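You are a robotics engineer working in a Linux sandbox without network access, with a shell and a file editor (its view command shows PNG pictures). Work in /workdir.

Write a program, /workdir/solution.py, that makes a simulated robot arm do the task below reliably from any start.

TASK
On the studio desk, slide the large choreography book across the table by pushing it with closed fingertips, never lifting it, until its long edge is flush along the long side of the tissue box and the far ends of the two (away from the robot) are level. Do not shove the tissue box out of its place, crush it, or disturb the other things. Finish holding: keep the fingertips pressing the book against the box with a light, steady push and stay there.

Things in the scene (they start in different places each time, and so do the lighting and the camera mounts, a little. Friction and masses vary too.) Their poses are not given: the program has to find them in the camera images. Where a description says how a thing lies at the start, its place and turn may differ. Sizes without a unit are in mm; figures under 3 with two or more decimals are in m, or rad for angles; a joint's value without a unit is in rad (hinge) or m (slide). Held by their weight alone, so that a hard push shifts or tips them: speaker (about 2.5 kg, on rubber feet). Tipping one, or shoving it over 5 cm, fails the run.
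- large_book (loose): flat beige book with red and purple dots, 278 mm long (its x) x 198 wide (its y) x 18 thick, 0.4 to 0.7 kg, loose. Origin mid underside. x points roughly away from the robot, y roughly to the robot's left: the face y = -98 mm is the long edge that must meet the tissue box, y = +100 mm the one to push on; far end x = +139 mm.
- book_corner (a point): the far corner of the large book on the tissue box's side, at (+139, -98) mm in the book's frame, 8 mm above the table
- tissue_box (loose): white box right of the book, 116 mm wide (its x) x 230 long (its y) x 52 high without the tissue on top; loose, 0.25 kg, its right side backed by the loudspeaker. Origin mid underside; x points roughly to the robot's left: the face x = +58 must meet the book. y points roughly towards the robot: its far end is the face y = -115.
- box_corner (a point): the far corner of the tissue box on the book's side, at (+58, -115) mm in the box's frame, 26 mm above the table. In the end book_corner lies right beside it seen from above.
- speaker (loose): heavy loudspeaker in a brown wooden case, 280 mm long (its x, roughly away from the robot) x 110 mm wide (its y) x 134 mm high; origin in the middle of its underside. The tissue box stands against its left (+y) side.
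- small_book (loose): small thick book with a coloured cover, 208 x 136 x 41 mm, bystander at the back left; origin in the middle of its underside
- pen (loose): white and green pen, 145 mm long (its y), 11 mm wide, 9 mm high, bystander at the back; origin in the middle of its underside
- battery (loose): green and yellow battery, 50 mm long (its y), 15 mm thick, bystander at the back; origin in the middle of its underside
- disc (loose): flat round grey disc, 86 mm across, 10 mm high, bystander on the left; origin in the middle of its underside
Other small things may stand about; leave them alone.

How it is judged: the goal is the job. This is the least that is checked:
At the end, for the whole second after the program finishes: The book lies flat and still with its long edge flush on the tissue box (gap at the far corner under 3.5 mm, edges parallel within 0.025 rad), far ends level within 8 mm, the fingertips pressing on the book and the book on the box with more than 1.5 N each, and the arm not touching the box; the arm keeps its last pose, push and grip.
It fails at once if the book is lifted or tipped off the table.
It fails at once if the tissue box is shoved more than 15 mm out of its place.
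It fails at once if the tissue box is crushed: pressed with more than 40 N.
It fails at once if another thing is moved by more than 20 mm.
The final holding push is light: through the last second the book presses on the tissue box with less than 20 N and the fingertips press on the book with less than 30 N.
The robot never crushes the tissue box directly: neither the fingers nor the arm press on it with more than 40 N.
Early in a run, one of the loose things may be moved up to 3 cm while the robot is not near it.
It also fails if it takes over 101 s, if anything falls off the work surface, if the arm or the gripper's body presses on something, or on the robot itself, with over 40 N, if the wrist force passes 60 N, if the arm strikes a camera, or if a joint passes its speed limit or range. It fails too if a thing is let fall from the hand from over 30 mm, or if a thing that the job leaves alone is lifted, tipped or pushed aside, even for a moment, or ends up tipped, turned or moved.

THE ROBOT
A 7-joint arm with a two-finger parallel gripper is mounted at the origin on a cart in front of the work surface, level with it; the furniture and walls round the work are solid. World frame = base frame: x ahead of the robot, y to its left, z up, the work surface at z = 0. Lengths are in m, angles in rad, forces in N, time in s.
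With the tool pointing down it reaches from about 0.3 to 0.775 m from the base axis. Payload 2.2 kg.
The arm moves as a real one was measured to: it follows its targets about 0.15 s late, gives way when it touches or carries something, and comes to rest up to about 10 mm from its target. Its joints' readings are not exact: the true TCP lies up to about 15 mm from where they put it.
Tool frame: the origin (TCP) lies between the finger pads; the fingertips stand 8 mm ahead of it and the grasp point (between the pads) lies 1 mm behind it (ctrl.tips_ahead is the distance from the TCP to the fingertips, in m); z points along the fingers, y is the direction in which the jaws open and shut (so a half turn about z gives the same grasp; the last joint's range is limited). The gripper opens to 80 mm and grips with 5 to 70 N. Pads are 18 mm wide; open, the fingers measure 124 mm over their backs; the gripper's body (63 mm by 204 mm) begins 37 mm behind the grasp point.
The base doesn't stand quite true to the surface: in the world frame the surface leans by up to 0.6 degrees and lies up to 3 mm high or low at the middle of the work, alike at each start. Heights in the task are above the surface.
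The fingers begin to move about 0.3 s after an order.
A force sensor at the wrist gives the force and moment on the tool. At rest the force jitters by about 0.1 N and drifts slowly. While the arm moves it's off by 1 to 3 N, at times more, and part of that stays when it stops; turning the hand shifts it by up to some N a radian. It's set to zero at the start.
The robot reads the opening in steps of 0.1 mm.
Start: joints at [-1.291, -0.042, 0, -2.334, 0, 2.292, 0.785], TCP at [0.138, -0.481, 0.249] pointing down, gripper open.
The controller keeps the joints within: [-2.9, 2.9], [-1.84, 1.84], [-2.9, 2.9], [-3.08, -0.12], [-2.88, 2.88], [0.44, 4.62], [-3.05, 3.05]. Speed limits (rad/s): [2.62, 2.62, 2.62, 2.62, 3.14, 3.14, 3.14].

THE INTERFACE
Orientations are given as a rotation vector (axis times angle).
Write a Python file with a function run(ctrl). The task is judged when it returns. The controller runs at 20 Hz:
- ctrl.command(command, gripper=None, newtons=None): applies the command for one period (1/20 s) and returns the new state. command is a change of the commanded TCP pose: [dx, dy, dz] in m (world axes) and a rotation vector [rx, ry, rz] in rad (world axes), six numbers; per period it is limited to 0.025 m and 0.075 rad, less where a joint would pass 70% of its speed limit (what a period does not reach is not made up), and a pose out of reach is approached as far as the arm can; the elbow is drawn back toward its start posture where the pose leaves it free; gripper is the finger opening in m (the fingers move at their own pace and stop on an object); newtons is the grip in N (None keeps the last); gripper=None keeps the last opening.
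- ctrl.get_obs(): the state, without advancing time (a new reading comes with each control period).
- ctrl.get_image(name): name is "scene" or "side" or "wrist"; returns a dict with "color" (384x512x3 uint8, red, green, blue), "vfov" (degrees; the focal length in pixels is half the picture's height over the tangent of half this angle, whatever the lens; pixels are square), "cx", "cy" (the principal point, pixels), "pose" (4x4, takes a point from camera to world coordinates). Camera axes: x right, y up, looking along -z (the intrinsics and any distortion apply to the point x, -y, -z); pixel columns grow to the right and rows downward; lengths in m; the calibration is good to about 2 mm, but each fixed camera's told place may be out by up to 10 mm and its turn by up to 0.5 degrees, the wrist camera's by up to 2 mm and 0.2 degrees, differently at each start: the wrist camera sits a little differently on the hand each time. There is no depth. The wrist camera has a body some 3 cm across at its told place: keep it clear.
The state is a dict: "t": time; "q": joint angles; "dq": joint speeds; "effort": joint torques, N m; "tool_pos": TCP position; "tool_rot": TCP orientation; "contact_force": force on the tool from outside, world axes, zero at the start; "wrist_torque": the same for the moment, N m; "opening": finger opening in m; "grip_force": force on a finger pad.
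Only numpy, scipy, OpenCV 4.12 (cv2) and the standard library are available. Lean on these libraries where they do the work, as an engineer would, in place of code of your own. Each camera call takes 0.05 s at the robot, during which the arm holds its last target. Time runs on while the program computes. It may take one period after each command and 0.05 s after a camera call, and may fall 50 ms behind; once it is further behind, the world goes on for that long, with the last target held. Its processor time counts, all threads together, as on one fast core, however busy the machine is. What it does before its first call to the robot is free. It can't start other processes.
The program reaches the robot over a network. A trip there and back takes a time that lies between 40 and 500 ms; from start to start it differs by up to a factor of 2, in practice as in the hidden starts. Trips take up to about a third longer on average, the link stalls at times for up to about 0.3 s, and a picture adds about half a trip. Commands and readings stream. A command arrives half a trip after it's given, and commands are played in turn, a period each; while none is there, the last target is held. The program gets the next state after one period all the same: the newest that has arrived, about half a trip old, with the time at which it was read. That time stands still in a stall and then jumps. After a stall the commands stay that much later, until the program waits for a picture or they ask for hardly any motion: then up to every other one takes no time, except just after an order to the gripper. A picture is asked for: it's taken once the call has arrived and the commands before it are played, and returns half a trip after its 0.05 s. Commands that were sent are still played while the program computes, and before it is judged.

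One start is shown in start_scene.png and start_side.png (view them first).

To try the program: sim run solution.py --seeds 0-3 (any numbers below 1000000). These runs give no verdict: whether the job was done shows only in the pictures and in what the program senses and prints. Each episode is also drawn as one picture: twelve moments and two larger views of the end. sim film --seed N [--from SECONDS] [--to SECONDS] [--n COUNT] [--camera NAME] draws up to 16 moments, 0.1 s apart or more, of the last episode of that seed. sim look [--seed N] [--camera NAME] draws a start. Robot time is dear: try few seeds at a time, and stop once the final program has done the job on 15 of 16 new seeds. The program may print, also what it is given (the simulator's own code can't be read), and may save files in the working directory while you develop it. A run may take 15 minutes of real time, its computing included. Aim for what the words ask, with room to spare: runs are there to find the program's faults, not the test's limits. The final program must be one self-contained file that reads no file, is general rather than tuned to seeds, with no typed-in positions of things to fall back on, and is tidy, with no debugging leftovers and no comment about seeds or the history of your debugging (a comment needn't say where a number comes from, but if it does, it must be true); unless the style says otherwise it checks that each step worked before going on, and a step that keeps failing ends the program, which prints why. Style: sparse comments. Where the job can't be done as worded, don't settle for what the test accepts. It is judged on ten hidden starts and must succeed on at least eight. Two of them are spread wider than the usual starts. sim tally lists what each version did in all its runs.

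View /workdir/start_scene.png

View /workdir/start_side.png

```bash
cd /workdir; ls -la; sim --help; sim run --help; sim look --help; sim film --help; nproc
```

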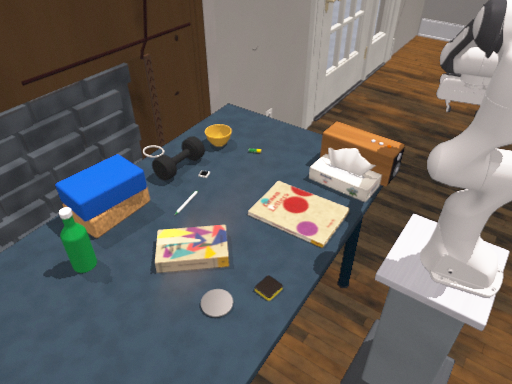

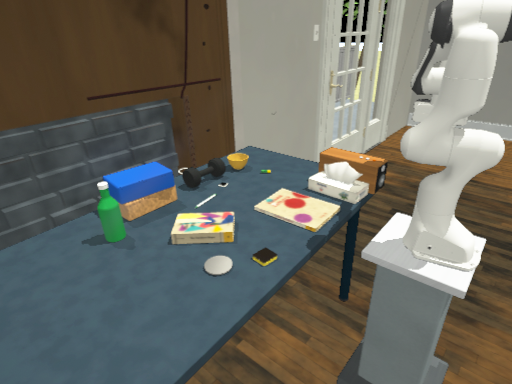

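```text
total 520
drwxr-xr-x  3 agent agent   4096 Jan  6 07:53 .
drwxr-xr-x 23 root  root    4096 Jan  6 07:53 ..
drwxr-xr-x  2 agent agent   4096 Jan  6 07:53 pics
-rw-r--r--  1 agent agent 286082 Jan  1  1970 start_scene.png
-rw-r--r--  1 agent agent 233452 Jan  1  1970 start_side.png
usage: sim [-h] {run,look,film,tally} ...

positional arguments:
  {run,look,film,tally}

options:
  -h, --help            show this help message and exit
usage: sim run [-h] [--seeds SEEDS] [--film] program

positional arguments:
  program

options:
  -h, --help     show this help message and exit
  --seeds SEEDS
  --film
usage: sim look [-h] [--seed SEED] [--camera CAMERA]

options:
  -h, --help       show this help message and exit
  --seed SEED
  --camera CAMERA
usage: sim film [-h] [--seed SEED] [--from START] [--to STOP] [--n N]
                [--camera CAMERA]

options:
  -h, --help       show this help message and exit
  --seed SEED
  --from START
  --to STOP
  --n N
  --camera CAMERA
4
```

```bash
cd /workdir; for s in 1 2 3 4; do sim look --seed $s; done; ls pics; python3 -c "import cv2,scipy,numpy;print(cv2.__version__,scipy.__version__,numpy.__version__)"; python3 -c "import matplotlib"
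```

```text
picture: /workdir/pics/look_1.png
picture: /workdir/pics/look_2.png
picture: /workdir/pics/look_3.png
picture: /workdir/pics/look_4.png
look_1.png
look_2.png
look_3.png
look_4.png
4.12.0 1.16.1 2.3.5
Traceback (most recent call last):
  File "<string>", line 1, in <module>
    import matplotlib
ModuleNotFoundError: No module named 'matplotlib'
```

```bash
cd /workdir; python3 -c "
import cv2,numpy as np
im=[cv2.imread(f'pics/look_{s}.png') for s in (1,2,3,4)]
print(im[0].shape)
cv2.imwrite('m.png',np.vstack([np.hstack(im[:2]),np.hstack(im[2:])]))"
```

View /workdir/m.png

```text
(384, 512, 3)
```

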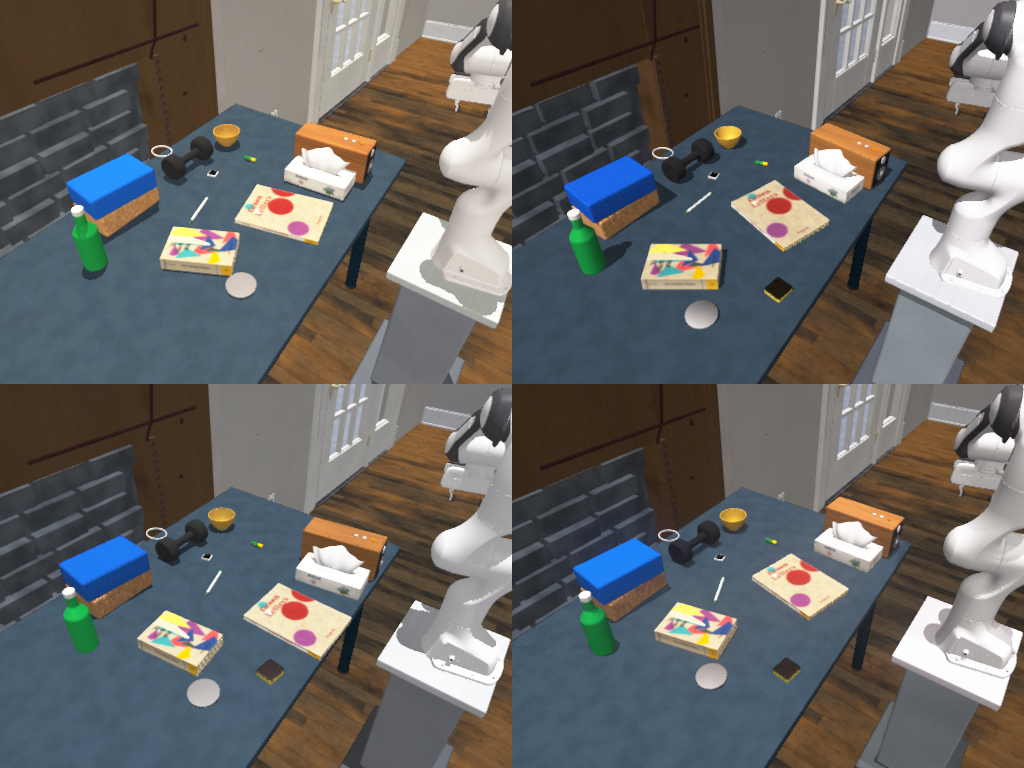

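```bash
cd /workdir; mkdir -p data; cat > survey.py <<'E'
import numpy as np, pickle, time
from scipy.spatial.transform import Rotation as R
def run(ctrl):
    o=ctrl.get_obs(); print(o, ctrl.tips_ahead, [a for a in dir(ctrl) if a[0]!='_'])
    D=[]
    def snap(n):
        t=ctrl.get_obs()['t']
        im=ctrl.get_image(n); o=ctrl.get_obs(); D.append((n,im,o)); print(n,t,o['t'],{k:v for k,v in im.items() if k!='color'},o['tool_pos'],o['contact_force'])
    for n in ('scene','side','wrist'): snap(n)
    p=np.array(o['tool_pos']); r=R.from_rotvec(o['tool_rot'])
    def go(q,yaw,T):
        nonlocal p,r
        r1=R.from_euler('z',yaw)*R.from_euler('x',np.pi)
        n=int(T*20); dr=(r1*r.inv()).as_rotvec(); dp=np.array(q)-p
        s=np.diff(0.5-0.5*np.cos(np.linspace(0,np.pi,n+1)))
        for a in s: ctrl.command(np.r_[dp*a,dr*a],gripper=0.0)
        p=np.array(q);r=r1
        for i in range(20): o=ctrl.command(np.zeros(6))
        print('at',q,o['tool_pos'],o['tool_rot'],o['q'])
    go([0.35,-0.35,0.40],0,2.5); snap('wrist')
    go([0.45,-0.1,0.40],0,2); snap('wrist'); snap('scene')
    go([0.45,-0.1,0.40],-np.pi/2,3); snap('wrist')
    go([0.5,0.05,0.1],-np.pi/2,3); snap('wrist');snap('scene');snap('side')
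    pickle.dump(D,open('data/s%d.pkl'%int(time.time()*10),'wb'))
E
sim run survey.py --seeds 1; ls data
```

```text
seed 1: ran (21.66 s)
  peaks (forces smoothed over 0.04 s; joint_speed as a share of its limit): {'wrist_N': 0.91, 'joint_speed': 0.26}
  printed:
    {'t': 0.0, 'q': array([-1.29109787e+00, -4.23902392e-02,  1.33039408e-04, -2.33639395e+00,
            3.00732594e-06,  2.29238267e+00,  7.85395322e-01]), 'dq': array([-0.00118583, -0.00029473,  0.00157306,  0.00102578,  0.00080377,
            0.00089537,  0.00104294]), 'effort': array([ 3.71031535e-02, -2.71562694e+01,  1.67298963e-02,  2.10241640e+01,
            4.70502909e-01,  2.37298875e+00,  4.89109854e-02]), 'tool_pos': array([ 0.13786733, -0.47975314,  0.24859071]), 'tool_rot': array([-2.50875675e+00,  1.88934656e+00,  2.03659796e-03]), 'contact_force': array([0., 0., 0.]), 'wrist_torque': array([ 0.00395531, -0.00904958,  0.00267741]), 'grip_force': 0.0, 'opening': 0.08054599999999999} 0.008 ['MotionError', 'command', 'get_image', 'get_obs', 'tips_ahead']
    scene 0.0 0.3833 {'vfov': 49.22255725406298, 'cx': 258.7698741827856, 'cy': 192.78746838255336, 'pose': array([[-0.81627553,  0.35786356, -0.45346216, -0.01016349],
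           [-0.57765796, -0.50887963,  0.63824196,  1.02805382],
           [-0.00235411,  0.78292732,  0.62210872,  0.91621891],
           [ 0.        ,  0.        ,  0.        ,  1.        ]])} [ 0.13787886 -0.47975519  0.24859583] [ 0.02667481  0.04829823 -0.1267819 ]
    side 0.3833 0.9917 {'vfov': 60.56215464254533, 'cx': 258.056368412079, 'cy': 194.3215769463353, 'pose': array([[-0.78960652,  0.27525955, -0.54841017, -0.14475673],
           [-0.61361138, -0.3565616 ,  0.7045175 ,  1.03175654],
           [-0.00161685,  0.89280233,  0.45044576,  0.64136433],
           [ 0.        ,  0.        ,  0.        ,  1.        ]])} [ 0.13787427 -0.47975773  0.24860312] [-0.02944011 -0.07047867 -0.26922181]
    wrist 0.9917 1.55 {'vfov': 62.76023475690242, 'cx': 251.9994758665358, 'cy': 194.03859887023205, 'pose': array([[-9.60939335e-01,  2.57490433e-01,  1.01460690e-01,
             1.39690405e-01],
           [-2.76758154e-01, -8.93078725e-01, -3.54704547e-01,
            -5.63853679e-01],
           [-7.20644005e-04, -3.68929625e-01,  9.29457052e-01,
             3.32887387e-01],
           [ 0.00000000e+00,  0.00000000e+00,  0.00000000e+00,
             1.00000000e+00]])} [ 0.1378549  -0.47975392  0.24859163] [ 0.13628529 -0.08643574  0.05672011]
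    at [0.35, -0.35, 0.4] [ 0.34965309 -0.35155895  0.3980935 ] [ 3.1147134  -0.02128231  0.00551043] [-9.14247715e-01 -2.14095169e-01  1.22098150e-01 -2.12745046e+00
      1.01538423e-02  1.93638164e+00  9.02012571e-04]
    wrist 5.0417 5.6417 {'vfov': 62.76023475690242, 'cx': 251.9994758665358, 'cy': 194.03859887023205, 'pose': array([[-0.01205756,  0.93204354,  0.36214562,  0.4302949 ],
           [-0.99963956, -0.01992377,  0.01799444, -0.37164832],
           [ 0.02398691, -0.36179812,  0.93194782,  0.48366279],
           [ 0.        ,  0.        ,  0.        ,  1.        ]])} [ 0.34992479 -0.35115451  0.39830274] [ 0.26109634  0.79524149 -0.04929367]
    at [0.45, -0.1, 0.4] [ 0.45034793 -0.10169826  0.3982718 ] [3.1365915  0.01839308 0.00496544] [-0.4899659  -0.31665079  0.24132459 -2.2163149   0.07486585  1.91174311
      0.48869913]
    wrist 8.6167 9.2583 {'vfov': 62.76023475690242, 'cx': 251.9994758665358, 'cy': 194.03859887023205, 'pose': array([[ 0.01015484,  0.93303811,  0.35963421,  0.53119665],
           [-0.99993096,  0.01160186, -0.00186534, -0.12127529],
           [-0.00591286, -0.35959043,  0.93309151,  0.48456172],
           [ 0.        ,  0.        ,  0.        ,  1.        ]])} [ 0.45056848 -0.09962168  0.39995548] [0.24224356 0.74645657 0.22149759]
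    scene 9.2583 9.8417 {'vfov': 49.22255725406298, 'cx': 258.7698741827856, 'cy': 192.78746838255336, 'pose': array([[-0.81627553,  0.35786356, -0.45346216, -0.01016349],
           [-0.57765796, -0.50887963,  0.63824196,  1.02805382],
           [-0.00235411,  0.78292732,  0.62210872,  0.91621891],
           [ 0.        ,  0.        ,  0.        ,  1.        ]])} [ 0.45058133 -0.09950923  0.40002168] [0.19052596 0.73570834 0.10498975]
    at [0.45, -0.1, 0.4] [ 0.45047381 -0.09937609  0.39983271] [-2.22172975e+00  2.20294645e+00  4.59473164e-05] [-0.3908977  -0.31398491  0.15175697 -2.21639175  0.06130702  1.91172516
      2.08106786]
    wrist 13.8167 14.4667 {'vfov': 62.76023475690242, 'cx': 251.9994758665358, 'cy': 194.03859887023205, 'pose': array([[-0.999915  ,  0.01182545, -0.00549095,  0.42890463],
           [-0.00889129, -0.92649557, -0.37620062, -0.18149329],
           [-0.00953608, -0.37611983,  0.92652196,  0.48327523],
           [ 0.        ,  0.        ,  0.        ,  1.        ]])} [ 0.450431   -0.09928553  0.39980269] [-0.11047661  0.17557018 -0.13095933]
    at [0.5, 0.05, 0.1] [0.49406725 0.04906131 0.10162543] [ 2.2205145  -2.20864531 -0.03003757] [-0.02849317  0.26488818  0.11937338 -2.3972916  -0.04721225  2.64023505
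      2.47952678]
    wrist 18.4333 19.0917 {'vfov': 62.76023475690242, 'cx': 251.9994758665358, 'cy': 194.03859887023205, 'pose': array([[-9.99787299e-01, -5.61688716e-04,  2.06165334e-02,
             4.74912319e-01],
           [-7.10446325e-03, -9.29068668e-01, -3.69839068e-01,
            -3.28674204e-02],
           [ 1.93619097e-02, -3.69906872e-01,  9.28867064e-01,
             1.86102049e-01],
           [ 0.00000000e+00,  0.00000000e+00,  0.00000000e+00,
             1.00000000e+00]])} [0.49417726 0.04861744 0.10144232] [-0.05151712 -0.29706782  0.09570923]
    scene 19.0917 19.6417 {'vfov': 49.22255725406298, 'cx': 258.7698741827856, 'cy': 192.78746838255336, 'pose': array([[-0.81627553,  0.35786356, -0.45346216, -0.01016349],
           [-0.57765796, -0.50887963,  0.63824196,  1.02805382],
           [-0.00235411,  0.78292732,  0.62210872,  0.91621891],
           [ 0.        ,  0.        ,  0.        ,  1.        ]])} [0.49420782 0.04855493 0.10145377] [-0.02023868 -0.46500837  0.14950848]
    side 19.6417 20.1583 {'vfov': 60.56215464254533, 'cx': 258.056368412079, 'cy': 194.3215769463353, 'pose': array([[-0.78960652,  0.27525955, -0.54841017, -0.14475673],
           [-0.61361138, -0.3565616 ,  0.7045175 ,  1.03175654],
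           [-0.00161685,  0.89280233,  0.45044576,  0.64136433],
           [ 0.        ,  0.        ,  0.        ,  1.        ]])} [0.49421856 0.04855904 0.101464  ] [-0.06819449 -0.12020706  0.03914506]
seed 1 drawn, picture: /workdir/pics/film_1_1.png
1 run
s17992220900.pkl
```

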